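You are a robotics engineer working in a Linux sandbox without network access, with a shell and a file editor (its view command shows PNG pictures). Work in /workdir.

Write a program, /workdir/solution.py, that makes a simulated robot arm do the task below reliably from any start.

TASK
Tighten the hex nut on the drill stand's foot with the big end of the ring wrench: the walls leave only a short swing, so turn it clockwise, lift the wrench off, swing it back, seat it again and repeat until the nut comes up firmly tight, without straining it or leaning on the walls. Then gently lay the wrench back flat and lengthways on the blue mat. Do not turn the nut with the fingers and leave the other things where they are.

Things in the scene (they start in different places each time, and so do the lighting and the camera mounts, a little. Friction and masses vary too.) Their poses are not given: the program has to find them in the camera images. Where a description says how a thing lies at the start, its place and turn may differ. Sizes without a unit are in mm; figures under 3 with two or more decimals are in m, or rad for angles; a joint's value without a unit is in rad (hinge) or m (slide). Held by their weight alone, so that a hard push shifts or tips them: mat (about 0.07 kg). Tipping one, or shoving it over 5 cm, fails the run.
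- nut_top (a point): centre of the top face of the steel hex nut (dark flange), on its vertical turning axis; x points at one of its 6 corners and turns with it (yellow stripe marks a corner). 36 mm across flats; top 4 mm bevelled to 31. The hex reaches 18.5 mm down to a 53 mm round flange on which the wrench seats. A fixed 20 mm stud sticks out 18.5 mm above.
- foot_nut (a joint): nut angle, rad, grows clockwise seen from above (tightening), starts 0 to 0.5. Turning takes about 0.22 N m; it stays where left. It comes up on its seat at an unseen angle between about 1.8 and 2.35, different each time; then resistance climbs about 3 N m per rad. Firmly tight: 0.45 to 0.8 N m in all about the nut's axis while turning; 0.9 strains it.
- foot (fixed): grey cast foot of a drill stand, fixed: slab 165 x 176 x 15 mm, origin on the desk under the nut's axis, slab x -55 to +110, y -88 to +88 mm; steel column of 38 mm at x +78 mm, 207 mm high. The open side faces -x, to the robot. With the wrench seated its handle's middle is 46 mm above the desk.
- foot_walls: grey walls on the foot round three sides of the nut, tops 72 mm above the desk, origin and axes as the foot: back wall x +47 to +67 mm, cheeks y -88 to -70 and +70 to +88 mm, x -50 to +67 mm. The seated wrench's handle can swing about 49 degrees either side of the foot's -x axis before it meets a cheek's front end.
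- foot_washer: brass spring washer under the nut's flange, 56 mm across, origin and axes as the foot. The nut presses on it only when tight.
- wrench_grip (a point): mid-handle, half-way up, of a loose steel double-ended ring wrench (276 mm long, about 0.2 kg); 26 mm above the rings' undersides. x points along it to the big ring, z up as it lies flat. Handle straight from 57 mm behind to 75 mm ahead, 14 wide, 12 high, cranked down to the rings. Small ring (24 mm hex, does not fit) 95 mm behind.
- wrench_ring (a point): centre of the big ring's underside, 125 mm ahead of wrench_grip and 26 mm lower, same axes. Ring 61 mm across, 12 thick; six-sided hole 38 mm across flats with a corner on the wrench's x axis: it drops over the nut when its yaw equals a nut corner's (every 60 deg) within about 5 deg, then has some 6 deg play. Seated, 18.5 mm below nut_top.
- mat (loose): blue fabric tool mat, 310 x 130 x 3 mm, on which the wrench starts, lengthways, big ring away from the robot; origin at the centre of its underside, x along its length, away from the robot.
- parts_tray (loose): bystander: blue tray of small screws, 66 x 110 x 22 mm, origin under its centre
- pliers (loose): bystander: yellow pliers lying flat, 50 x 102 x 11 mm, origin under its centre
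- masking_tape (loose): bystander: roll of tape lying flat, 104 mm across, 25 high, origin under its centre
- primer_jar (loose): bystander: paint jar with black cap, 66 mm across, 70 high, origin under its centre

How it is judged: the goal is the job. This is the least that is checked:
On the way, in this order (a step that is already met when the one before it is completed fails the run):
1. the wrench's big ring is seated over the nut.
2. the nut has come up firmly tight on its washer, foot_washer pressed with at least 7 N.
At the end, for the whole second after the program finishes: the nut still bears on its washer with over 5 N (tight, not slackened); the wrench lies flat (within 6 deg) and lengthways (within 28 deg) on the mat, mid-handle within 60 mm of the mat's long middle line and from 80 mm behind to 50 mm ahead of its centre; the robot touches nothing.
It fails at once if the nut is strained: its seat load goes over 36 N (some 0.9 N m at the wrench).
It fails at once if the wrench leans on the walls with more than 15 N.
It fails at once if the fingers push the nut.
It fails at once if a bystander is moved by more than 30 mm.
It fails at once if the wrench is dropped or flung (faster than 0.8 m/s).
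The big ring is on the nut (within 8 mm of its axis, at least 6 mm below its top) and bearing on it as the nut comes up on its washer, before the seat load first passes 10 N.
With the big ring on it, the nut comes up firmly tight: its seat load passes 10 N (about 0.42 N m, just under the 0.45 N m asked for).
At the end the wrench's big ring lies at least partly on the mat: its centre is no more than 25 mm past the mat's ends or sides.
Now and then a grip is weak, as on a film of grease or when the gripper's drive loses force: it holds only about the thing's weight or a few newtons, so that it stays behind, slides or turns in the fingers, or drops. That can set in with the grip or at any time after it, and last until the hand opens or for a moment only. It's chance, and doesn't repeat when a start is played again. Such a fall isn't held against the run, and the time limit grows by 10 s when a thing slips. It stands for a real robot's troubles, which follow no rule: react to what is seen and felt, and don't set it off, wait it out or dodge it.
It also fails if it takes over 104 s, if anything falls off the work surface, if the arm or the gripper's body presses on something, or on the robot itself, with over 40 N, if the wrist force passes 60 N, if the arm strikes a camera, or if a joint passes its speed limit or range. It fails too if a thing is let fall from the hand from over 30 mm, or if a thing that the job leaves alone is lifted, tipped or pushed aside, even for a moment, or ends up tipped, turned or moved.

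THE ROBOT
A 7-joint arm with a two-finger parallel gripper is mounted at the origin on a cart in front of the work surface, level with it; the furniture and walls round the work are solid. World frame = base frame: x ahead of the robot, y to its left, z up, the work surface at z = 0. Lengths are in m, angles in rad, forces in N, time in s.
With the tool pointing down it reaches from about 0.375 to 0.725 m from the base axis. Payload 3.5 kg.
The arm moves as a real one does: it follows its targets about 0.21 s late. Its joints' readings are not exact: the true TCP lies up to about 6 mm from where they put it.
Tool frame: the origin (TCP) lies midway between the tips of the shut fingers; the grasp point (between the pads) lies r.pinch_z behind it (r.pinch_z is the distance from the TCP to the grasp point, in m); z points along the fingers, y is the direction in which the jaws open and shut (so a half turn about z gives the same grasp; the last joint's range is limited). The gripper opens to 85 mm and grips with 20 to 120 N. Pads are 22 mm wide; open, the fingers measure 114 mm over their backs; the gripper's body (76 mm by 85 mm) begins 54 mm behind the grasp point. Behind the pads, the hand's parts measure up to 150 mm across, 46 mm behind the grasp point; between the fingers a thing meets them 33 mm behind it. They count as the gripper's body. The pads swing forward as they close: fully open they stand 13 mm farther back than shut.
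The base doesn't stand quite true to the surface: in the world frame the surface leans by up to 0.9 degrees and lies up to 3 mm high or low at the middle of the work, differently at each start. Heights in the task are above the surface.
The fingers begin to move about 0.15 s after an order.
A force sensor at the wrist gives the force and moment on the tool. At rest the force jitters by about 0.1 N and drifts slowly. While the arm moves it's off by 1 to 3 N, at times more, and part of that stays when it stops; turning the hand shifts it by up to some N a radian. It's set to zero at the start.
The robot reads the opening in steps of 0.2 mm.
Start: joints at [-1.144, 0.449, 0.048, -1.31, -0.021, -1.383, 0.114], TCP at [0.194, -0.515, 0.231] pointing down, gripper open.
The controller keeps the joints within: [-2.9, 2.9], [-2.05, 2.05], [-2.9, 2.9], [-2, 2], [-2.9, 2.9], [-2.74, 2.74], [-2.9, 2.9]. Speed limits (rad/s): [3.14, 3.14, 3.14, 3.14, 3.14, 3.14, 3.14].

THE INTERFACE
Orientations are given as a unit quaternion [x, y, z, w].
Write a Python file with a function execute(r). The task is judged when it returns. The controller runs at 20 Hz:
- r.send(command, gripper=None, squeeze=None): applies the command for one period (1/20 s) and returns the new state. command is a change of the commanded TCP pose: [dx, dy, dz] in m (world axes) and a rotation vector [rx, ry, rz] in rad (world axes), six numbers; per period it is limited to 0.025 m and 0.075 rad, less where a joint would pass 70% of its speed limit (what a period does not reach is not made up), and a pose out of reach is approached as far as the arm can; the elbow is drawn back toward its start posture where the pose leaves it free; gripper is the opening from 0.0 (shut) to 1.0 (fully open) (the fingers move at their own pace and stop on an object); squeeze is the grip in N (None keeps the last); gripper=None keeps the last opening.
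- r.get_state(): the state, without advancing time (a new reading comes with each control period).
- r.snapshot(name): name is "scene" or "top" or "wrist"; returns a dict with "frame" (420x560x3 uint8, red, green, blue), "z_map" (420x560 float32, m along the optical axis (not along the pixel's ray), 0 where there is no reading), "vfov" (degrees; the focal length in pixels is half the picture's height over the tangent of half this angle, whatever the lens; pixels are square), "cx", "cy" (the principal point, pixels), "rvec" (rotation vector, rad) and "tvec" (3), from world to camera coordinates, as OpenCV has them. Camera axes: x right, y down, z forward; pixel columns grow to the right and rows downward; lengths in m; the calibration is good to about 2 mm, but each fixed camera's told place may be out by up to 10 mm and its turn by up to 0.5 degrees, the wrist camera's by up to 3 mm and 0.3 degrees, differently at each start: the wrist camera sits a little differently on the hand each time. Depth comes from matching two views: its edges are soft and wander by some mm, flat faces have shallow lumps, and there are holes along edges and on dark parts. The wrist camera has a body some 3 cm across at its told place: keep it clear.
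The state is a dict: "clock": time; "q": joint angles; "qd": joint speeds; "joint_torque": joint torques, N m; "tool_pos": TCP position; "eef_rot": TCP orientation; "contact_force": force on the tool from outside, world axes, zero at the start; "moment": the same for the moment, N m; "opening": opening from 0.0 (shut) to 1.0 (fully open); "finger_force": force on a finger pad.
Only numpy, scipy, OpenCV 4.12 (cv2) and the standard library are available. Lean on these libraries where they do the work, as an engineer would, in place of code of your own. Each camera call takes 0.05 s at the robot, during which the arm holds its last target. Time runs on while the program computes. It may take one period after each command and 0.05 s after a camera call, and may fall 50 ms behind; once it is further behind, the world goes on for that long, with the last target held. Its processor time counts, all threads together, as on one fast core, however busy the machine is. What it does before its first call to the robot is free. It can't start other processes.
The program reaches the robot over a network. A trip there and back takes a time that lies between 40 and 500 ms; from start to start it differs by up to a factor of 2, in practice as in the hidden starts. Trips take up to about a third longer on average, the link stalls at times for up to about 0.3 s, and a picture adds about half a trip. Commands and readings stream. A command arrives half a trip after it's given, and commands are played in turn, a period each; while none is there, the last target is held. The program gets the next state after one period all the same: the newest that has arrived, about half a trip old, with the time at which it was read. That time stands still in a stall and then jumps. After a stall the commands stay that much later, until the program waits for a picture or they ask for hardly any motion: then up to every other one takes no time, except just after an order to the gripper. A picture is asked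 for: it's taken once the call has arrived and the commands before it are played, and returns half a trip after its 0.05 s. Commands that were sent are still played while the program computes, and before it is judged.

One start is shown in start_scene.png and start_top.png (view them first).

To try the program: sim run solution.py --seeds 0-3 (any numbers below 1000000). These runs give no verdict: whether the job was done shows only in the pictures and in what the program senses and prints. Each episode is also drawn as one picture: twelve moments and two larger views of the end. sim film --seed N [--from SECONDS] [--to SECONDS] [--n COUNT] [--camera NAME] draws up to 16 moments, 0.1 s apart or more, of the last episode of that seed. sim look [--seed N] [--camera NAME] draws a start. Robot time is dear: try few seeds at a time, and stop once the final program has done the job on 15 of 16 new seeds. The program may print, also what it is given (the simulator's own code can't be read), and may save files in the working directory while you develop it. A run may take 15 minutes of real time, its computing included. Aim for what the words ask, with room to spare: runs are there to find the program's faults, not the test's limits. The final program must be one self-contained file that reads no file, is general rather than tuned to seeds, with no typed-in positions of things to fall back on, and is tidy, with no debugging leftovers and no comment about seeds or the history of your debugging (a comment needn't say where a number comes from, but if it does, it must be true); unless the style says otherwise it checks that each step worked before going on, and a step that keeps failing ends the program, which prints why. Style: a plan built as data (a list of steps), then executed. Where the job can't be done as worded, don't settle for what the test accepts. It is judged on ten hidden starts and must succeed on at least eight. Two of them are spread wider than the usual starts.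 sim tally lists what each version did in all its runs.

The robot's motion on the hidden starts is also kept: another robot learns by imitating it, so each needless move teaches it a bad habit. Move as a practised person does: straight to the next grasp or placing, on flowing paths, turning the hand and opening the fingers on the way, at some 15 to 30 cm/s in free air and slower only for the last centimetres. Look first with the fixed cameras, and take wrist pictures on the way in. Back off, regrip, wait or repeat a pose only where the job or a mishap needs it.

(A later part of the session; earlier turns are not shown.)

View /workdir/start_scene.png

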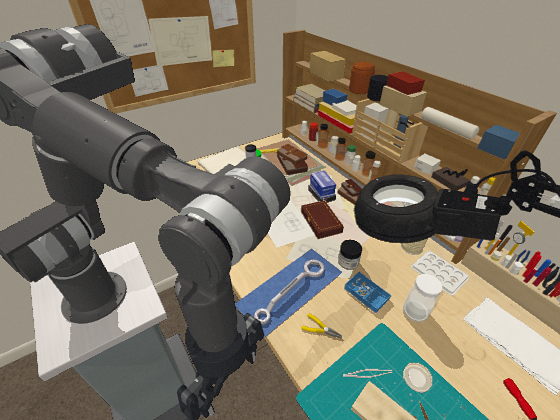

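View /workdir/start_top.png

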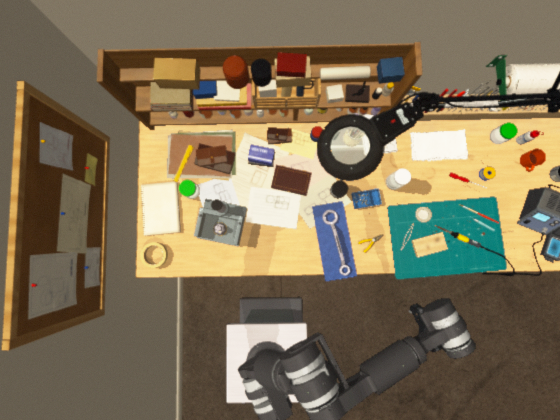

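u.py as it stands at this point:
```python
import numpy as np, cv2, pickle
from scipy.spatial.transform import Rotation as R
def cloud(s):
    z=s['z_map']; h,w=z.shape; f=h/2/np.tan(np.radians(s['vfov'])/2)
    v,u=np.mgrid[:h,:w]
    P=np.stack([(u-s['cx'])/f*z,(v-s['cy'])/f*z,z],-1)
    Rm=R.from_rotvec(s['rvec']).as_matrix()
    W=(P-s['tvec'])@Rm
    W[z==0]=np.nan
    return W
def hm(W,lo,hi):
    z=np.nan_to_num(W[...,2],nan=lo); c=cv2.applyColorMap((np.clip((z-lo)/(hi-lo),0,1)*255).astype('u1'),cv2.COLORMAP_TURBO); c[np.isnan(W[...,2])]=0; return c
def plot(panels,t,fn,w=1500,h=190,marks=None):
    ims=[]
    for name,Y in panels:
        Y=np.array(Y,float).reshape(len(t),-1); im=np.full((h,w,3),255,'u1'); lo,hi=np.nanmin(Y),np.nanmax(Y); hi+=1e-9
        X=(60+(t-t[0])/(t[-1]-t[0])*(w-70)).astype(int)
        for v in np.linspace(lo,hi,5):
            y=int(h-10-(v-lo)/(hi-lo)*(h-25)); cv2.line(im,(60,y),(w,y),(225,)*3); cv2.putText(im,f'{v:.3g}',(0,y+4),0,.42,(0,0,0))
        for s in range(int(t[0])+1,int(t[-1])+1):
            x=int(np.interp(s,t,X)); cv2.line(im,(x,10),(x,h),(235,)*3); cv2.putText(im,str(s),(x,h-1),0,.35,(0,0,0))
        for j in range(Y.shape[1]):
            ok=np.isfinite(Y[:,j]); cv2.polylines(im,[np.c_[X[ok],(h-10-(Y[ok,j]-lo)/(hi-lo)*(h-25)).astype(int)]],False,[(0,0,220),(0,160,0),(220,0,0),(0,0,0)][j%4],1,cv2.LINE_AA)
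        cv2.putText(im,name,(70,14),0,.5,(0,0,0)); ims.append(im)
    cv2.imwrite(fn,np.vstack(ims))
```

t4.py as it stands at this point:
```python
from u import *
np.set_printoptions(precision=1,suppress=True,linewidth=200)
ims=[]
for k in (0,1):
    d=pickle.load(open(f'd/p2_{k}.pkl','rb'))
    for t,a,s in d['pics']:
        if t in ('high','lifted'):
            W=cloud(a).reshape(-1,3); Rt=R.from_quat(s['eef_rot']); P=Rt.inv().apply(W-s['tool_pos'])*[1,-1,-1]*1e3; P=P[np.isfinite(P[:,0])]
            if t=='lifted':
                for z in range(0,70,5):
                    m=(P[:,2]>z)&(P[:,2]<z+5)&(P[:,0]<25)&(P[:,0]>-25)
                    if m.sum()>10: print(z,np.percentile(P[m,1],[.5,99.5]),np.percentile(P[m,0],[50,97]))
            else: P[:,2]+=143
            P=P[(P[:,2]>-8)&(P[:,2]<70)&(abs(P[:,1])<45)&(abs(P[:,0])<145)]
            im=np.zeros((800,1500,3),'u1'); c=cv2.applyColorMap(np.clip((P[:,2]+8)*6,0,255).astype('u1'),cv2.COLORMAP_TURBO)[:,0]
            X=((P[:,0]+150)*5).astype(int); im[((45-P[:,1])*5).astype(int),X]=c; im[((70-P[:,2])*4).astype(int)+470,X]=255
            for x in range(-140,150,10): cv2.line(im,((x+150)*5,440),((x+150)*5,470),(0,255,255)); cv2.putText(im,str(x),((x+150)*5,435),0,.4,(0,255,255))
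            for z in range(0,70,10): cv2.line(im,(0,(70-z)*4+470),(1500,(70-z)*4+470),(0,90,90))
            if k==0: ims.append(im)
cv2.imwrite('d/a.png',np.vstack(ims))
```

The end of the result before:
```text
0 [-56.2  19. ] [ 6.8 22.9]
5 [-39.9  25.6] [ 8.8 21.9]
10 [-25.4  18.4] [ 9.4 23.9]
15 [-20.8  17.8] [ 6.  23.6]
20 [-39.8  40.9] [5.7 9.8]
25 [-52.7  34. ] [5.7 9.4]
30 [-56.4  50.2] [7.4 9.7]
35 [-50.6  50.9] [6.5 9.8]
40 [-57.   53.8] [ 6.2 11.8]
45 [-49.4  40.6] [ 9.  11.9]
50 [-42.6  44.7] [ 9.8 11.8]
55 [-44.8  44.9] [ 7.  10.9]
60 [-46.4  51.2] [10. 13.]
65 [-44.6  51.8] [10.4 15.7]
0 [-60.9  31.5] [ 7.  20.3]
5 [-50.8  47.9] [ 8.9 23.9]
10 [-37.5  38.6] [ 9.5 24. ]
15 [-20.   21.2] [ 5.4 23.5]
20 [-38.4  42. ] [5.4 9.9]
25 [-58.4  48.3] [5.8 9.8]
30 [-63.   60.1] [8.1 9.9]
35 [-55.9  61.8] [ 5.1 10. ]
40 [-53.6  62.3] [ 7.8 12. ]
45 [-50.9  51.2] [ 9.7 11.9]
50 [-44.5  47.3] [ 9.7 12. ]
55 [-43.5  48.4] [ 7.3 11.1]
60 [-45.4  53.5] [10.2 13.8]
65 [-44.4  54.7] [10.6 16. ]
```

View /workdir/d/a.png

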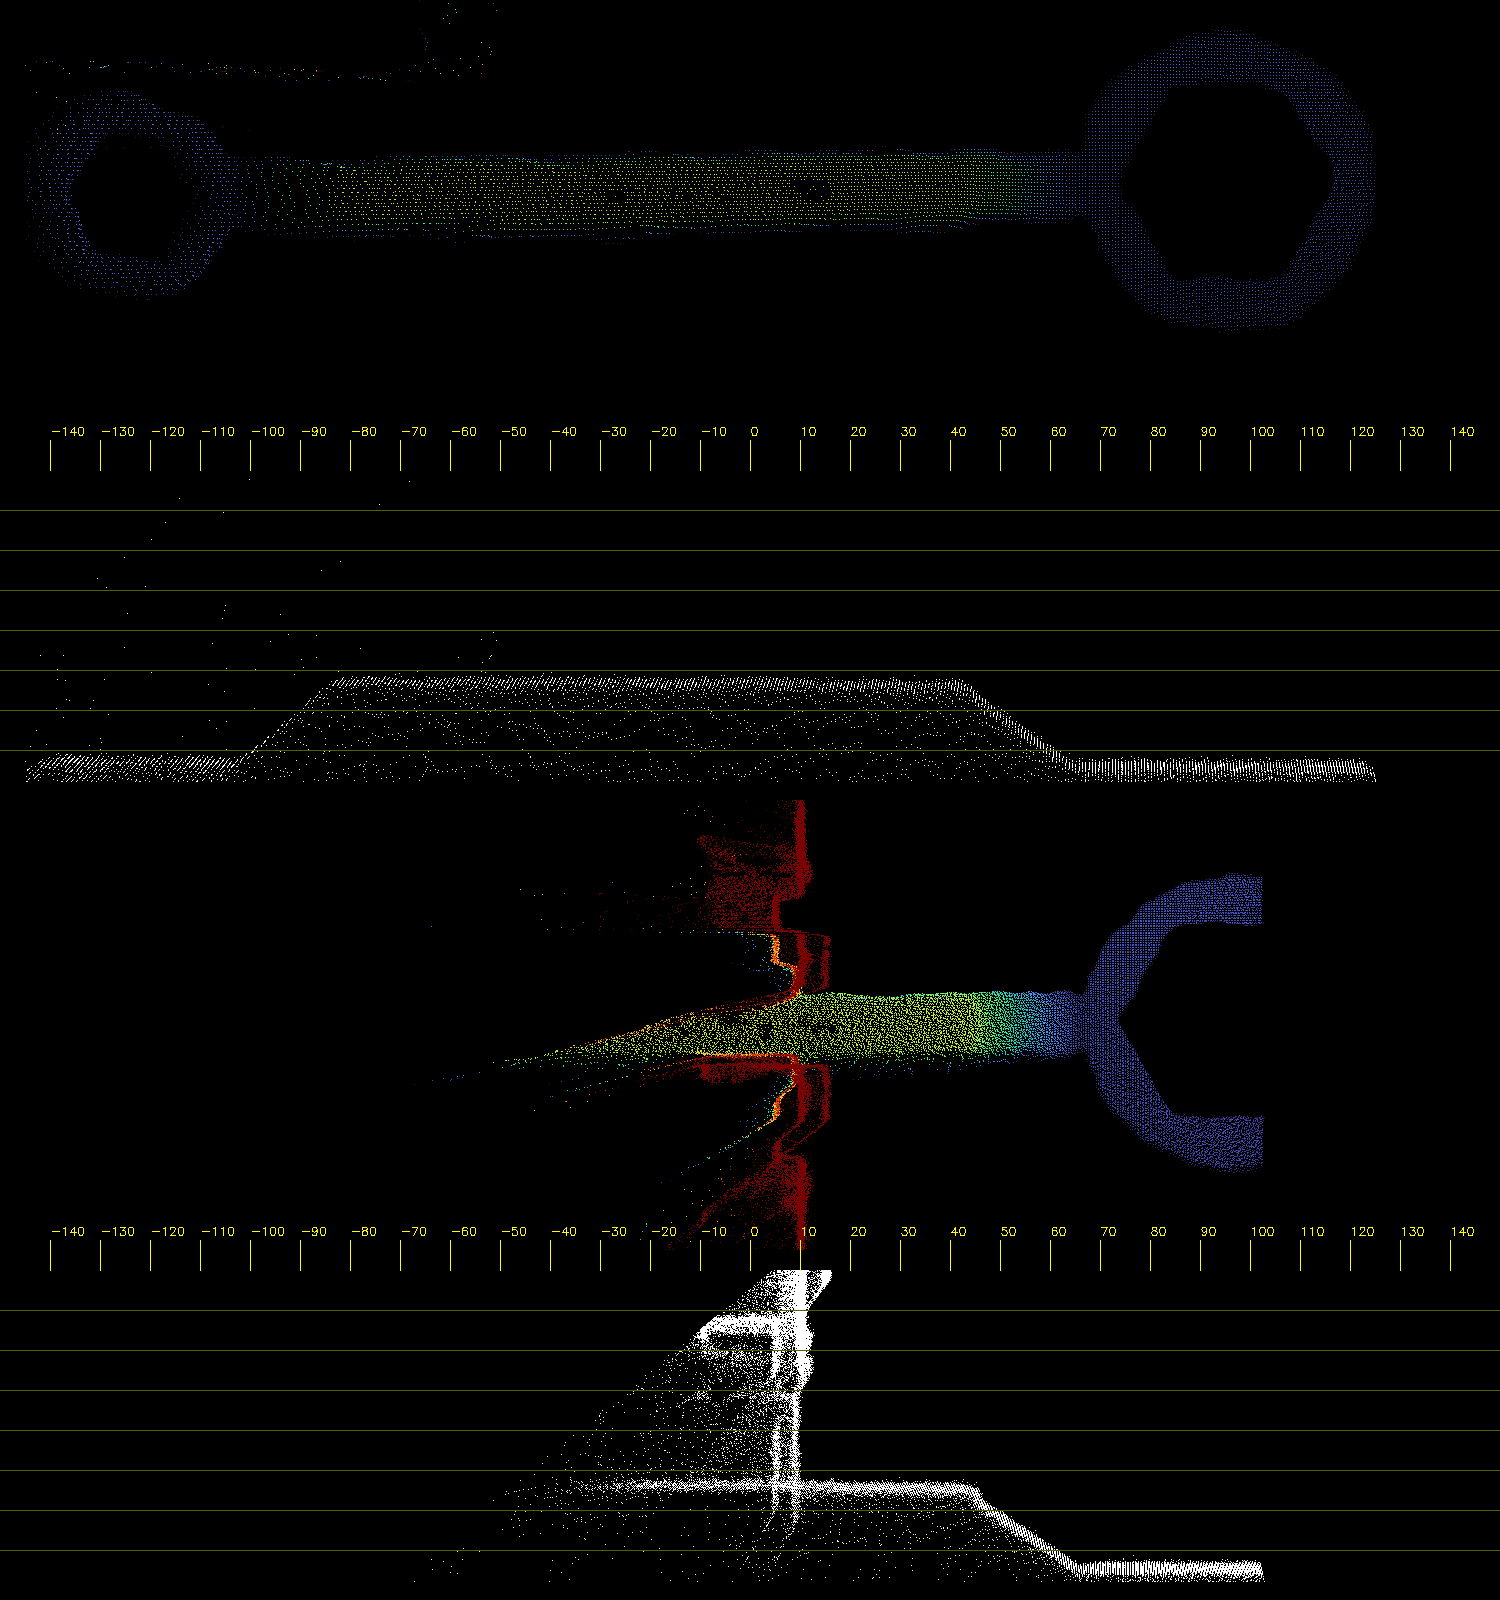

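```bash
cd /workdir; cat > solution.py <<'E'
"""Tighten the drill stand's nut with the ring wrench, then lay the wrench back on its mat.

Poses are 4x4 matrices with z up.  The hand's frame is the tool frame turned half a turn about
its x axis; the wrench's frame sits under the centre of the big ring, x away from the handle.
The job itself is the list PLAN at the end of the file.
"""
from collections import deque, namedtuple

import cv2
import numpy as np
from scipy.optimize import least_squares
from scipy.spatial.transform import Rotation

cv2.setNumThreads(1)

PERIOD = 0.05
DEG = np.pi / 180
SIXTH = 60 * DEG

# The things' sizes, m.
RING_RADIUS, RING_APOTHEM, HANDLE_WIDTH = 0.0305, 0.019, 0.014
SMALL_RING_X, SMALL_RING_RADIUS, SMALL_RING_APOTHEM = -0.220, 0.021, 0.012
WRENCH_MIDDLE_X = -0.1075
NUT_APOTHEM, STUD_RADIUS, STUD_HEIGHT, HEX_HEIGHT = 0.018, 0.010, 0.0185, 0.0185
STUD_TOP, SLAB_TOP, SLAB_FRONT = 0.057, 0.015, -0.055
PLAY = 6 * DEG                    # of the ring on the nut, to either side

# Holding the wrench.
GRASP = (-0.095, 0.0, 0.016)      # fingertips in the wrench's frame, at its balance point
OPEN, SQUEEZE = 0.5, 110.0
PAD_FRONT = 0.011
CARRY_HEIGHT = 0.092              # of the ring's underside: clear of the walls
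NUT_VIEW = (0.024, -0.089)        # ring's place in the foot's frame when the camera sees the nut

# Turning the nut.
SWING, LAST_SWING = 37 * DEG, 40 * DEG      # either way; the fingers need room at the cheeks
FREE_TORQUE, TIGHT_TORQUE, AIM_TORQUE = 0.22, 0.57, 0.66
SEAT_STIFFNESS = 3.0              # N m per rad
TURN_RATE = 0.35                  # rad/s
GIVE = 0.0002                     # m/s per N with which the ring yields to a side force
MAX_STROKES = 6


class StepFailed(Exception):
    """A step's check did not pass."""


class GripLost(StepFailed):
    """The wrench is no longer firmly where it was in the fingers."""


# ---------------------------------------------------------------- geometry

def pose(position, yaw=0.0, pitch=0.0, roll=0.0):
    T = np.eye(4)
    T[:3, :3] = Rotation.from_euler("ZYX", [yaw, pitch, roll]).as_matrix()
    T[:3, 3] = position
    return T


def shifted(T, offset):
    return pose(offset) @ T


def raised(T, height):
    return shifted(T, (0, 0, height))


def yaw_of(T):
    return np.arctan2(T[1, 0], T[0, 0])


def pitch_of(T):
    return -np.arcsin(T[2, 0])


def turn_between(A, B):
    """Rotation vector, in world axes, that takes A's orientation to B's."""
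    return Rotation.from_matrix(B[:3, :3] @ A[:3, :3].T).as_rotvec()


def into(T, points):
    return (points - T[:3, 3]) @ T[:3, :3]


def out_of(T, points):
    return points @ T[:3, :3].T + T[:3, 3]


def wrap(angle, period):
    return (angle + period / 2) % period - period / 2


def hex_distance(x, y, apothem):
    """Signed distance from a hexagon with a corner on the x axis."""
    return np.maximum(abs(y), abs(x) * np.sqrt(0.75) + abs(y) / 2) - apothem


def wrench_distance(x, y):
    """Signed distance from the wrench's outline seen from above."""
    big = np.maximum(np.hypot(x, y) - RING_RADIUS, -hex_distance(x, y, RING_APOTHEM))
    xs = x - SMALL_RING_X
    small = np.maximum(np.hypot(xs, y) - SMALL_RING_RADIUS,
                       -hex_distance(xs, y, SMALL_RING_APOTHEM))
    handle = np.maximum(abs(y) - HANDLE_WIDTH / 2, abs(x + 0.114) - 0.090)
    return np.minimum(np.minimum(big, small), handle)


def wrench_top(x):
    """Height of the wrench's upper face along its length."""
    return np.interp(x, [-0.198, -0.181, -0.051, -0.030], [0.012, 0.032, 0.032, 0.012])


# ---------------------------------------------------------------- vision

class Picture:
    """A snapshot as colours and world points (NaN where there is no depth)."""

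    def __init__(self, shot, shift=(0, 0, 0)):
        self.rgb = shot["frame"]
        self.depth = cv2.medianBlur(shot["z_map"], 3)
        self.depth[self.depth == 0] = np.nan
        rows, cols = self.depth.shape
        self.focal = rows / 2 / np.tan(shot["vfov"] * DEG / 2)
        self.centre = np.array([shot["cx"], shot["cy"]])
        self.camera = np.eye(4)
        self.camera[:3, :3] = Rotation.from_rotvec(shot["rvec"]).as_matrix().T
        self.camera[:3, 3] = -self.camera[:3, :3] @ shot["tvec"] + shift
        axes = self.camera[:3, :3].astype(np.float32)
        u = ((np.arange(cols) - shot["cx"]) / self.focal).astype(np.float32)
        v = ((np.arange(rows) - shot["cy"]) / self.focal).astype(np.float32)
        self.rays = u[None, :, None] * axes[:, 0] + v[:, None, None] * axes[:, 1] + axes[:, 2]
        self.points = self.camera[:3, 3].astype(np.float32) + self.rays * self.depth[..., None]

    def local(self, T):
        """The points' x, y and z images in the frame T."""
        return cv2.split(cv2.transform(self.points, np.linalg.inv(T)[:3]))

    def on_level(self, mask, height):
        """Where the masked pixels' rays meet a level plane."""
        rays, eye = self.rays[mask], self.camera[:3, 3]
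        return (eye + rays * ((height - eye[2]) / rays[:, 2:]))[:, :2]

    def hide(self, mask):
        self.points[grown(mask, 5)] = np.nan
        self.hidden = grown(mask, 5)


def grown(mask, pixels):
    return cv2.dilate(mask.astype(np.uint8), np.ones((2 * pixels + 1,) * 2, np.uint8)) > 0


def largest_blob(mask):
    count, labels, stats, _ = cv2.connectedComponentsWithStats(mask.astype(np.uint8))
    return labels == 1 + np.argmax(stats[1:, cv2.CC_STAT_AREA]) if count > 1 else mask


def rim(face, below, above):
    """The pixels of a face's edge where it drops away, not where something hides it."""
    return face & grown(~face, 1) & grown(below, 4) & ~grown(above, 5)


def thinned(points, count):
    return points[::max(1, len(points) // count)]


def match_outline(xy, centre, reach, cell, template, size, yaws):
    """Slide a turning template over a plan view of points: (score, place, yaw), best first."""
    half = int(size / cell)
    middle = int(reach / cell) + half
    plan = np.zeros((2 * middle + 1,) * 2, np.float32)
    cells = np.rint((xy - centre) / cell).astype(int) + middle
    cells = cells[((cells >= 0) & (cells < len(plan))).all(axis=1)]
    plan[cells[:, 0], cells[:, 1]] = 1
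    plan = cv2.morphologyEx(plan, cv2.MORPH_CLOSE, np.ones((3, 3), np.uint8))
    gx, gy = np.mgrid[-half:half + 1, -half:half + 1].astype(np.float32) * cell
    found = []
    for yaw in yaws:
        c, s = float(np.cos(yaw)), float(np.sin(yaw))
        weights = template(c * gx + s * gy, c * gy - s * gx).astype(np.float32)
        _, score, _, (j, i) = cv2.minMaxLoc(cv2.matchTemplate(plan, weights, cv2.TM_CCORR))
        place = centre + (np.array([i, j]) + half - middle) * cell
        found.append((score / weights[weights > 0].sum(), place, yaw))
    return sorted(found, key=lambda match: -match[0])


def heights_over_desk(top):
    """Heights in the top picture over the desk's plane, fitted within the arm's reach."""
    x, y, z = cv2.split(top.points)
    desk = (abs(z) < 0.03) & (x > 0) & (abs(np.hypot(x, y) - 0.55) < 0.2)
    A, level = np.c_[x[desk], y[desk], np.ones(desk.sum())], z[desk]
    keep = np.ones(len(level), bool)
    for _ in range(4):
        plane = np.linalg.lstsq(A[keep], level[keep], rcond=None)[0]
        keep = abs(A @ plane - level) < 0.008
    return z - (plane[0] * x + plane[1] * y + plane[2])


def long_axis(xy):
    """Middle, yaw (pointing away from the robot) and length of an oblong patch."""
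    mean = xy.mean(axis=0)
    axis = np.linalg.svd(xy - mean, full_matrices=False)[2][0]
    axis *= np.sign(axis @ mean)
    along = (xy - mean) @ axis
    middle = mean + axis * (along.min() + along.max()) / 2
    return middle, np.arctan2(axis[1], axis[0]), np.ptp(along)


def find_mat_and_wrench(top, heights):
    """Rough poses of the blue mat and of the wrench, which is what is not blue on it."""
    hue, saturation, _ = cv2.split(cv2.cvtColor(top.rgb, cv2.COLOR_RGB2HSV))
    blue = (hue > 100) & (hue < 128) & (saturation > 70) & (abs(heights) < 0.03)
    outline = cv2.findNonZero(largest_blob(blue).astype(np.uint8))
    if outline is None:
        raise StepFailed("the mat is not in the top picture")
    mat = cv2.fillConvexPoly(np.zeros_like(hue), cv2.convexHull(outline), 1) > 0
    steel = ~grown(~mat, 1) & ~blue
    centre, mat_yaw, length = long_axis(top.on_level(mat, 0.003))
    if not 0.26 < length < 0.38 or steel.sum() < 60:
        raise StepFailed("no mat with a wrench on it in the top picture")
    middle, yaw, _ = long_axis(top.on_level(largest_blob(grown(steel, 1)) & steel, 0.02))
    return (pose((*centre, 0.003), mat_yaw),
            pose((*middle, 0.003), yaw) @ pose((-WRENCH_MIDDLE_X, 0, 0)))


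def find_foot(top, heights):
    """Rough pose of the foot, from the U that its walls make in the top picture."""
    def walls(x, y):
        outer = (x > -0.050) & (x < 0.067) & (abs(y) < 0.088)
        wall = outer & ((x > 0.047) | (abs(y) > 0.070))
        around = (x > -0.070) & (x < 0.080) & (abs(y) < 0.105)
        return np.where(wall, 1.0, -0.5 * around)

    xy = top.points[(heights > 0.045) & (heights < 0.095)][:, :2]
    score, place, yaw = match_outline(xy, np.array([0.55, 0.0]), 0.45, 0.005, walls, 0.135,
                                      np.arange(-45, 46, 3) * DEG)[0]
    if score < 0.4:
        raise StepFailed("the foot's walls are not in the top picture")
    return pose((*place, 0), yaw)


def fit_wrench(picture, T, bands=(0.008, 0.004, 0.003)):
    """Refine a pose of the wrench on its upper face and outline; None if they do not fit."""
    for band in bands:
        x, y, z = picture.local(T)
        near = (abs(y) < 0.045) & (x < 0.045) & (x > -0.255)
        over, inside = np.full_like(z, np.nan), np.full_like(z, np.nan)
        over[near] = z[near] - wrench_top(x[near])
        inside[near] = -wrench_distance(x[near], y[near])
        face = (abs(over) < band) & (inside > -1.5 * band)
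        edge = rim(face, z < -band + wrench_top(x), (over > band) | picture.hidden)
        core = face & ~grown(~face, 2)
        if edge.sum() < 150 or core.sum() < 300:
            return None
        rays = picture.rays[edge]
        edge_points = picture.points[edge] - rays * (over[edge] / (rays @ T[:3, 2]))[:, None]
        E, C = into(T, thinned(edge_points, 500)), into(T, thinned(picture.points[core], 500))

        def misfit(p):
            step = pose(p[:3], *p[3:6])
            e, c = into(step, E), into(step, C)
            return np.r_[wrench_distance(e[:, 0], e[:, 1]) - p[6], c[:, 2] - wrench_top(c[:, 0])]

        fit = least_squares(misfit, np.zeros(7), loss="cauchy", f_scale=band / 4, max_nfev=8,
                            x_scale=[1, 1, 1, 10, 10, 30, 1])
        T = T @ pose(fit.x[:3], *fit.x[3:6])
    on_ring = np.hypot(*into(T, edge_points)[:, :2].T) < RING_RADIUS + 0.002
    return T if np.mean(abs(fit.fun) < 0.0015) > 0.75 and on_ring.sum() > 60 else None


def find_wrench(picture, guess, reach, turn):
    """Search a wrist picture for the wrench, within a distance and a turn of a guess."""
    cell, middle = 0.003, guess @ (WRENCH_MIDDLE_X, 0, 0, 1)
    points = picture.points[::2, ::2].reshape(-1, 3)
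    span = reach + 0.15
    points = points[(abs(points[:, :2] - middle[:2]) < span).all(axis=1) & (points[:, 2] > -0.01)]
    i, j = ((points[:, :2] - middle[:2] + span) / cell).astype(int).T
    floor = np.ones((int(2 * span / cell) + 1,) * 2, np.float32)
    np.minimum.at(floor, (i, j), points[:, 2])
    floor = cv2.morphologyEx(floor, cv2.MORPH_OPEN, np.ones((9, 9), np.uint8))
    slim = points[points[:, 2] - floor[i, j] > 0.006]

    def outline(x, y):
        distance = wrench_distance(x + WRENCH_MIDDLE_X, y)
        return np.where(distance < 0.001, 1.0, -0.6 * ((distance > 0.004) & (distance < 0.013)))

    yaws = yaw_of(guess) + np.arange(-turn, turn + DEG, 2.5 * DEG)
    for _, place, yaw in match_outline(slim[:, :2], middle[:2], reach, cell, outline, 0.15, yaws)[:4]:
        T = pose((*place, 0), yaw) @ pose((-WRENCH_MIDDLE_X, 0, 0))
        x, y, z = into(T, slim).T
        on = wrench_distance(x, y) < -0.001
        if on.sum() < 50:
            continue
        x, lift = x[on], z[on] - wrench_top(x[on])
        height, slope = least_squares(lambda p: p[0] + p[1] * x - lift, [np.median(lift), 0],
                                      loss="soft_l1", f_scale=0.001).x
        T = fit_wrench(picture, T @ pose((0, 0, height), pitch=-np.arctan(slope)))
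        if T is not None:
            return T
    return None


def find_stud(picture, guess, reach):
    """Centre of the stud's top face, near a guess of it; None if it is not seen."""
    x, y, z = picture.local(pose(guess))
    blob = largest_blob(~grown(~((np.hypot(x, y) < reach + STUD_RADIUS) & (abs(z) < 0.008)), 3))
    if blob.sum() < 150:
        return None
    over = z - np.median(z[blob])
    level = guess[2] + np.median(z[blob])
    start = picture.on_level(blob, level).mean(axis=0)
    near = np.hypot(x + guess[0] - start[0], y + guess[1] - start[1]) < 0.018
    edge = picture.on_level(rim(near & (abs(over) < 0.005), over < -0.005, over > 0.005), level)
    if len(edge) < 30:
        return None
    fit = least_squares(lambda c: np.hypot(*(edge - c).T) - STUD_RADIUS, start,
                        loss="cauchy", f_scale=0.001)
    return np.r_[fit.x, level] if np.median(abs(fit.fun)) < 0.0012 else None


def fit_nut(picture, stud):
    """Yaw of one of the nut's corners, from its outline under the bevel."""
    level = stud[2] - STUD_HEIGHT - 0.005
    x, y, z = picture.local(pose((*stud[:2], level)))
    face = (np.hypot(x, y) < 0.025) & (z > 0)
    edge = picture.on_level(rim(face, z < -0.003, z > 0.010), level) - stud[:2]
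    if len(edge) < 80:
        raise StepFailed("too little of the nut's outline is seen")

    def misfit(p):
        e = into(pose((p[0], p[1], 0), p[2]), np.c_[edge, np.zeros(len(edge))])
        return hex_distance(e[:, 0], e[:, 1], NUT_APOTHEM + p[3])

    yaw = min(np.arange(0, SIXTH, 5 * DEG), key=lambda a: np.std(misfit([0, 0, a, 0])))
    fit = least_squares(misfit, [0, 0, yaw, 0], loss="cauchy", f_scale=0.001, x_scale=[1, 1, 50, 1])
    return fit.x


def fit_foot_yaw(picture, foot):
    """Refine the foot's yaw on the front edge of its slab."""
    x, y, z = picture.local(foot)
    front = (abs(x - SLAB_FRONT) < 0.02) & (abs(y) < 0.062)
    over = z - SLAB_TOP
    edge = rim(front & (abs(over) < 0.005), front & (over < -0.007), over > 0.005)
    if edge.sum() < 60:
        return yaw_of(foot)
    dx, dy = cv2.fitLine(np.c_[x[edge], y[edge]], cv2.DIST_L1, 0, 1e-5, 1e-4)[:2, 0]
    return yaw_of(foot) - np.arctan(dx / dy)


# ---------------------------------------------------------------- the arm

class Arm:
    """The commanded pose of the hand, smooth moves, and force readings freed of their bias."""

    FLIP = np.diag([1.0, -1.0, -1.0])

    def __init__(self, robot):
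        self.robot = robot
        self.free = True                  # while true, readings teach the bias model
        self.samples = []
        self.recent = deque(maxlen=10)
        self.bias, self.zero = np.zeros(6), np.zeros(4)
        self.read(robot.get_state())
        self.target = self.hand.copy()

    def read(self, state):
        self.state = state
        self.hand = np.eye(4)
        self.hand[:3, :3] = Rotation.from_quat(state["eef_rot"]).as_matrix() @ self.FLIP
        self.hand[:3, 3] = state["tool_pos"]
        sample = np.r_[yaw_of(self.hand), state["contact_force"], state["moment"][2]]
        self.recent.append(sample)
        if self.free:
            self.samples.append(sample)

    def command(self, target, **grip):
        delta = np.r_[target[:3, 3] - self.target[:3, 3], turn_between(self.target, target)]
        self.target = target
        self.read(self.robot.send(delta, **grip))

    def hold(self, seconds, until=None, **grip):
        for _ in range(round(seconds / PERIOD)):
            self.command(self.target, **grip)
            grip = {}
            if until and until():
                return True
        return False

    def glide(self, legs, frame=np.eye(4), watch=None, overlap=0.5, **grip):
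        """Take a frame fixed to the hand through legs of (pose, mean speed), blending them.

        Returns False if watch() stopped the move.
        """
        start = last = self.target @ frame
        moves, begins, lengths = [], [], []
        for goal, speed in legs:
            move = np.r_[goal[:3, 3] - last[:3, 3], turn_between(last, goal)]
            length = max(np.linalg.norm(move[:3]) / speed, np.linalg.norm(move[3:]) / 0.8, 0.35)
            begins.append(begins[-1] + lengths[-1] - overlap * min(length, lengths[-1]) if moves else 0)
            moves.append(move)
            lengths.append(length)
            last = goal
        back = np.linalg.inv(frame)
        for t in np.arange(PERIOD, begins[-1] + lengths[-1] + PERIOD, PERIOD):
            phase = np.clip((t - np.array(begins)) / lengths, 0, 1)
            T = start.copy()
            for move, share in zip(moves, (1 - np.cos(np.pi * phase)) / 2):
                T[:3, 3] += share * move[:3]
                T[:3, :3] = Rotation.from_rotvec(share * move[3:]).as_matrix() @ T[:3, :3]
            self.command(T @ back, **grip)
            grip = {}
            if watch and watch():
                return False
        return True

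    def settle(self, watch=None):
        """Wait until the hand has caught up with its target."""
        def there():
            close = np.linalg.norm(self.hand[:3, 3] - self.target[:3, 3]) < 0.006
            return (watch and watch()) or (close and np.abs(self.state["qd"]).max() < 0.012)
        if not there():
            self.hold(1.0, there)

    def rebase(self):
        """At rest in free air the reading shows where the commands have added up to."""
        self.settle()
        self.target = self.hand.copy()

    @staticmethod
    def bias_terms(yaw):
        """The sensor's offset turns with the hand: terms for force x, y and moment z."""
        c, s, o, l = np.cos(yaw), np.sin(yaw), np.zeros_like(yaw), np.ones_like(yaw)
        return np.stack([np.stack([c, -s, l, o, o, o], -1), np.stack([s, c, o, l, o, o], -1),
                         np.stack([o, o, o, o, yaw, l], -1)], -2)

    def unbiased(self, samples):
        samples = np.array(samples)
        load = samples[:, 1:]
        load[:, [0, 1, 3]] -= self.bias_terms(samples[:, 0]) @ self.bias
        return load

    def tare(self):
        """Fit the bias to all readings in free air and zero it on the latest ones."""
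        samples = np.array(self.samples)
        self.bias = np.linalg.lstsq(self.bias_terms(samples[:, 0]).reshape(-1, 6),
                                    samples[:, [1, 2, 4]].ravel(), rcond=None)[0]
        self.zero = self.unbiased(samples[-12:]).mean(axis=0)

    def load(self, count=2):
        """Force on the hand and moment about its vertical axis, over the latest readings."""
        load = self.unbiased(list(self.recent)[-count:]).mean(axis=0) - self.zero
        return load[:3], load[3]


# ---------------------------------------------------------------- the job

class Job:
    """What is known of the scene, and the steps that the plan is made of."""

    def __init__(self, robot):
        self.arm = Arm(robot)
        self.mat = self.foot = self.wrench = None
        self.held = None                  # the wrench's pose in the hand
        self.mount = np.linalg.inv(pose((0, 0, 0)))
        self.camera_shift = np.zeros(3)   # correction of the wrist camera's place, hand axes
        self.stud = self.corner = None
        self.resistance = FREE_TORQUE
        self.strokes = 0
        self.tight = False
        self.first_pick = True

    # -- sensing

    def look(self):
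        """A wrist picture, with the gripper blanked out, and the hand's pose in it."""
        arm = self.arm
        shot = arm.robot.snapshot("wrist")
        picture = Picture(shot, arm.hand[:3, :3] @ self.camera_shift)
        picture.hand = picture.camera @ np.linalg.inv(shifted(self.mount, self.camera_shift))
        x, y, z = picture.local(picture.hand)
        picture.finger = x, y, z
        picture.hide((x < 0.02) & (z > -0.002))
        return picture

    def ring(self):
        return self.arm.hand @ self.held

    def torque(self, count=3):
        """Clockwise torque that the wrench puts on the nut."""
        force, moment = self.arm.load(count)
        lever = self.arm.hand[:3, 3] - self.ring()[:3, 3]
        return moment + lever[0] * force[1] - lever[1] * force[0]

    def check_grip(self):
        state = self.arm.state
        if abs(state["opening"] - self.grip_opening) > 0.03 or state["finger_force"] < 0.3 * SQUEEZE:
            raise GripLost("the fingers have lost their hold on the wrench")

    def see_in_hand(self, picture):
        wrench = fit_wrench(picture, picture.hand @ self.held)
        if wrench is None:
            raise GripLost("the wrench is not seen where it was in the hand")
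        return np.linalg.inv(picture.hand) @ wrench

    # -- steps

    def survey(self):
        top = Picture(self.arm.robot.snapshot("top"))
        heights = heights_over_desk(top)
        self.mat, self.wrench = find_mat_and_wrench(top, heights)
        self.foot = find_foot(top, heights)
        camera = Picture(self.arm.robot.snapshot("wrist")).camera
        self.mount = np.linalg.inv(self.arm.hand) @ camera

    def sight_wrench(self):
        arm = self.arm
        view = self.wrench @ pose(GRASP)
        arm.glide([(pose((*view[:2, 3], 0.16), yaw_of(view)), 0.24)], gripper=OPEN)
        wrench = find_wrench(self.look(), self.wrench, 0.04, 8 * DEG)
        if wrench is None:
            raise StepFailed("the wrench is not in the wrist picture")
        error = wrench[:3, 3] - self.wrench[:3, 3]
        self.mat = shifted(self.mat, error)
        self.foot = shifted(self.foot, error * (1, 1, 0))
        self.wrench = wrench

    def grasp(self):
        arm = self.arm
        goal = self.wrench @ pose(GRASP)
        arm.rebase()
        arm.tare()
        arm.glide([(raised(goal, 0.03), 0.2), (goal, 0.07)])
        arm.free = False
        arm.hold(0.1)
        if not arm.hold(2.0, lambda: arm.state["finger_force"] > 0.8 * SQUEEZE, gripper=0.0, squeeze=SQUEEZE):
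            raise GripLost("the fingers do not grip")
        self.grip_opening = arm.state["opening"]
        self.held = np.linalg.inv(arm.hand) @ self.wrench

    def sight_nut(self):
        arm = self.arm
        ring = arm.target @ self.held
        view = self.foot @ pose((*NUT_VIEW, CARRY_HEIGHT))

        def watch():
            arm.free = self.ring()[2, 3] > ring[2, 3] + 0.02
            self.check_grip()
        arm.glide([(raised(ring, CARRY_HEIGHT - ring[2, 3]), 0.14), (view, 0.2)], self.held, watch)
        picture = self.look()
        self.held = self.see_in_hand(picture)
        x, y, z = picture.finger
        pads = (z > 0.02) & (z < 0.034) & (abs(abs(y - self.held[1, 3]) - 0.010) < 0.002) & (abs(x - PAD_FRONT) < 0.006)
        print("pads", pads.sum(), np.percentile(x[pads], [25, 50, 75]) * 1e3)
        print("held", self.held[:3, 3] * 1e3, yaw_of(self.held) / DEG, pitch_of(self.held) / DEG)
        shift = np.array([0, -self.held[1, 3], 0])
        self.stud = find_stud(picture, self.foot[:3, 3] + (0, 0, STUD_TOP), 0.025)
        if self.stud is None:
            raise StepFailed("the stud is not in the wrist picture")
        fit = fit_nut(picture, self.stud)
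        self.corner = fit[2]
        self.foot[:3, 3] = self.stud - (0, 0, STUD_TOP)
        yaw = fit_foot_yaw(picture, self.foot)
        print("stud", self.stud * 1e3, "hex", fit[[0, 1, 3]] * 1e3, wrap(self.corner - yaw, SIXTH) / DEG, "foot", yaw_of(self.foot) / DEG, yaw / DEG)
        self.foot = pose(self.foot[:3, 3], yaw)
        self.camera_shift += shift
        self.held = shifted(self.held, shift)
        self.stud += picture.hand[:3, :3] @ shift

    def over_nut(self, height, yaw):
        return pose(self.stud + (0, 0, height - STUD_HEIGHT), yaw)

    def line_up(self):
        arm = self.arm
        limit = yaw_of(self.foot) + SWING
        yaw = limit - (limit - self.corner) % SIXTH
        ring = arm.target @ self.held
        hover = self.over_nut(STUD_HEIGHT + 0.006, yaw)
        if ring[2, 3] > 0.07:
            legs = [(raised(hover, ring[2, 3] - hover[2, 3]), 0.16), (hover, 0.08)]
        else:
            legs = [(self.over_nut(0.008, yaw_of(ring) + 3 * DEG), 0.05), (self.over_nut(0.008, yaw), 0.08)]

        def watch():
            arm.free = self.ring()[2, 3] > self.stud[2] - STUD_HEIGHT + 0.002
            self.check_grip()
        arm.glide(legs, self.held, watch, overlap=0.2)
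        picture = self.look()
        held = self.see_in_hand(picture)
        print("held", held[:3, 3] * 1e3, yaw_of(held) / DEG, pitch_of(held) / DEG)
        stud = find_stud(picture, self.stud, 0.004)
        print("stud", None if stud is None else (stud - self.stud) @ picture.hand[:3, :3] * 1e3)
        self.corner = yaw
        arm.rebase()

    def seat(self):
        arm = self.arm
        arm.tare()
        arm.free = False

        def blocked():
            self.check_grip()
            return arm.load()[0][2] > 4
        seated = self.over_nut(0.001 - HEX_HEIGHT, self.corner)
        ok = arm.glide([(self.over_nut(0.003, self.corner), 0.05), (seated, 0.025)], self.held, blocked)
        arm.settle(blocked)
        print("seat", ok, (self.ring()[:3, 3] - seated[:3, 3]) * 1e3, arm.load())
        if self.ring()[2, 3] > seated[2, 3] + 0.004:
            raise StepFailed("the ring does not go down over the nut")

    def turn(self):
        arm = self.arm
        ring = arm.target @ self.held
        yaw, rate, peak = yaw_of(ring), 0.0, 0.0
        stud0 = self.stud.copy()
        self.strokes += 1
        for _ in range(400):
            self.check_grip()
            torque, felt = self.torque(), yaw_of(self.ring())
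            peak = max(peak, torque)
            if torque > TIGHT_TORQUE:
                self.tight = True
                break
            end = yaw_of(self.foot) - (LAST_SWING if torque > 0.33 else SWING)
            if felt < end + 0.7 * DEG:
                break
            lead = (AIM_TORQUE - max(torque, self.resistance)) / SEAT_STIFFNESS
            room = max(0.0, yaw - max(end, felt - lead))
            rate = min(TURN_RATE, rate + 1.5 * PERIOD, room / (2 * PERIOD))
            yaw -= rate * PERIOD
            self.stud[:2] += GIVE * PERIOD * arm.load()[0][:2]
            arm.command(self.over_nut(0.001 - HEX_HEIGHT, yaw) @ np.linalg.inv(self.held))
        self.resistance = max(FREE_TORQUE, self.torque(5))
        self.corner = yaw + PLAY
        print("turn", arm.state["clock"], self.tight, peak, self.resistance, (yaw - yaw_of(self.foot)) / DEG, (self.stud - stud0) * 1e3)
        arm.glide([(self.over_nut(0.001 - HEX_HEIGHT, self.corner), 0.05)], self.held)

    def lay_down(self):
        arm = self.arm
        ring = arm.target @ self.held
        goal = self.mat @ pose((-WRENCH_MIDDLE_X, 0, 0))
        goal[2, 3] = self.wrench[2, 3]
        arm.glide([(raised(ring, 0.025), 0.05), (raised(ring, CARRY_HEIGHT - ring[2, 3]), 0.12),
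                   (raised(goal, CARRY_HEIGHT - goal[2, 3]), 0.2), (raised(goal, 0.012), 0.15), (goal, 0.025)], self.held, self.check_grip)
        arm.settle()
        arm.hold(0.5, gripper=OPEN)
        arm.glide([(raised(arm.target, 0.1), 0.16)])


def execute(r):
    job = Job(r)
    job.survey()
    job.sight_wrench()
    job.grasp()
    job.sight_nut()
    while not job.tight and job.strokes < 4:
        job.line_up()
        job.seat()
        job.turn()
    job.lay_down()
E
cat > rec.py <<'E'
import numpy as np, pickle, sys, traceback, time, types
S=types.ModuleType('S'); exec(compile(open('/workdir/solution.py').read(),'solution.py','exec'),S.__dict__)
np.set_printoptions(precision=2,suppress=True,linewidth=200)
class Rec:
    def __init__(s,r): s.r=r; s.log=[]; s.pics=[]; s.pinch_z=r.pinch_z; s.job=None
    def get_state(s): return s.r.get_state()
    def send(s,c,**k):
        st=s.r.send(c,**k); e=dict(st,cmd=np.array(c),k=k); j=s.job
        if j is not None:
            f=sys._getframe(); n=[]
            while f: n.append(f.f_code.co_name); f=f.f_back
            e.update(stack=n,target=j.arm.target.copy(),held=None if j.held is None else j.held.copy(),bias=j.arm.bias.copy(),zero=j.arm.zero.copy(),stud=None if j.stud is None else j.stud.copy(),free=j.arm.free)
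        s.log.append(e); return st
    def snapshot(s,n):
        a=s.r.snapshot(n); s.pics.append((n,a,s.r.get_state(),[sys._getframe(i).f_code.co_name for i in (1,2,3)])); return a
def execute(r,cls=Rec):
    q=cls(r); init=S.Job.__init__
    def hook(j,x): init(j,x); q.job=j
    S.Job.__init__=hook
    try: S.execute(q)
    except Exception: print(traceback.format_exc()[-700:])
    finally:
        tag='%06d'%(abs(q.pics[0][1]['tvec'][0]*1e8)%1e6); print('rec',tag)
        pickle.dump(dict(log=q.log,pics=q.pics),open(f'/workdir/d/r_{tag}.pkl','wb'))
E
cat > t5.py <<'E'
from u import *
import solution as S, time
from solution import *
np.set_printoptions(precision=2,suppress=True,linewidth=200)
def show(T): return None if T is None else (T[:3,3]*1e3, np.degrees(R.from_matrix(T[:3,:3]).as_euler('ZYX')))
for k in (0,1):
    d=pickle.load(open(f'd/p2_{k}.pkl','rb')); t0=time.process_time(); top=Picture(d['top']); h=heights_over_desk(top); mat,w=find_mat_and_wrench(top,h); foot=find_foot(top,h); print(show(mat),show(w),show(foot),time.process_time()-t0)
    mount=None
    for t,a,s in [d['pics'][1]]+d['pics']:
        t0=time.process_time(); p=Picture(a); H=np.eye(4); H[:3,:3]=R.from_quat(s['eef_rot']).as_matrix()@Arm.FLIP; H[:3,3]=s['tool_pos']
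        if mount is None: mount=np.linalg.inv(H)@p.camera; print(mount.round(5).tolist())
        H=p.camera@np.linalg.inv(mount); x,y,z=p.local(H); p.hide((x<.02)&(z>-.002))
        if t in('moving','high','mid'): W=find_wrench(p,w,.04,8*DEG); print(t,show(W),time.process_time()-t0)
        else:
            T=fit_wrench(p,H@pose((.1,0,-.016))); print(t,show(T if t=='low' or T is None else np.linalg.inv(H)@T),time.process_time()-t0)
        if t in('side','over','over2'):
            st=find_stud(p,foot[:3,3]+(0,0,.057),.025); print('   stud',None if st is None else st*1e3)
            if st is not None:
                try: f=fit_nut(p,st); print('   hex',f*[1e3,1e3,57.3,1e3],fit_foot_yaw(p,pose(st-(0,0,.057),yaw_of(foot)))/DEG)
                except StepFailed as e: print(e)
E
python3 t5.py
```

```text
(array([ 503.52, -208.76,    3.  ]), array([9.95, 0.  , 0.  ])) (array([ 620.49, -215.44,    3.  ]), array([3.34, 0.  , 0.  ])) (array([585., 155.,   0.]), array([-15.,   0.,   0.])) 0.04275779699999993
[[0.0011, -0.95532, -0.29559, 0.07524], [-1.0, -0.00152, 0.00118, 0.01837], [-0.00158, 0.29558, -0.95532, 0.14272], [0.0, 0.0, 0.0, 1.0]]
high (array([ 614.99, -210.98,    2.7 ]), array([3.83, 0.15, 0.84])) 0.07391553800000006
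moving (array([ 614.84, -210.9 ,    2.75]), array([3.96, 0.13, 0.52])) 0.054692921000000005
high (array([ 614.99, -210.98,    2.7 ]), array([3.83, 0.15, 0.84])) 0.05493356100000013
mid (array([ 614.55, -211.49,    2.33]), array([3.77, 0.13, 0.71])) 0.055752531999999855
low (array([ 614.77, -211.95,    2.27]), array([ 3.38, -0.31,  0.99])) 0.06909205600000012
gripped (array([ 96.23,   0.88, -16.49]), array([-0.01, -0.02,  0.92])) 0.08483557300000011
lifted (array([ 96.39,   0.7 , -16.35]), array([ 0.05, -0.16,  0.79])) 0.0813090809999999
side (array([ 96.43,   0.78, -16.32]), array([ 0.07, -0.14,  0.88])) 0.08544930299999987
   stud [577.08 158.11  60.22]
   hex [-1.06  1.44 61.67 -1.08] -11.485398950296648
over (array([ 96.4 ,   0.7 , -16.32]), array([ 0.07, -0.14,  0.77])) 0.06943314700000003
   stud [575.73 160.3   59.63]
   hex [ 0.68 -0.31  1.69 -0.81] -11.792743802568884
over2 (array([ 96.62,   0.36, -16.32]), array([-0.12, -0.19,  0.66])) 0.08007407100000008
   stud [576.91 162.56  59.32]
   hex [ 0.1  -0.86  1.32 -0.96] -11.630185086879168
(array([ 487.46, -167.73,    3.  ]), array([5.52, 0.  , 0.  ])) (array([ 594.96, -148.83,    3.  ]), array([11.85,  0.  ,  0.  ])) (array([570., 125.,   0.]), array([-3.,  0.,  0.])) 0.05568459199999998
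[[-0.00022, -0.95527, -0.29573, 0.07489], [-1.0, -0.00024, 0.0015, 0.01772], [-0.0015, 0.29573, -0.95527, 0.14271], [0.0, 0.0, 0.0, 1.0]]
high (array([ 598.55, -156.99,    0.19]), array([11.93,  0.87,  0.69])) 0.07897659000000012
moving (array([ 598.77, -156.84,    0.16]), array([11.95,  0.88,  0.3 ])) 0.05406397000000007
high (array([ 598.55, -156.99,    0.19]), array([11.93,  0.87,  0.69])) 0.05381300999999983
mid (array([ 598.89, -157.24,    0.2 ]), array([11.82,  0.86,  0.49])) 0.05503013099999965
low (array([ 598.56, -157.41,    0.23]), array([11.72,  0.8 ,  0.25])) 0.07275745700000025
gripped (array([ 98.52,   3.24, -17.23]), array([0.35, 1.29, 0.64])) 0.07448820900000008
lifted (array([108.89,   3.24, -17.47]), array([0.46, 1.09, 0.52])) 0.07883963999999999
side (array([108.9 ,   3.33, -17.45]), array([0.49, 0.98, 0.6 ])) 0.07952889100000027
   stud None
over (array([109.04,   3.27, -17.43]), array([0.39, 0.98, 0.62])) 0.08697070400000007
   stud [570.06 116.    54.35]
too little of the nut's outline is seen
over2 (array([109.14,   2.91, -17.46]), array([0.19, 1.  , 0.41])) 0.07981984099999995
   stud [574.57 118.33  54.16]
too little of the nut's outline is seen
```

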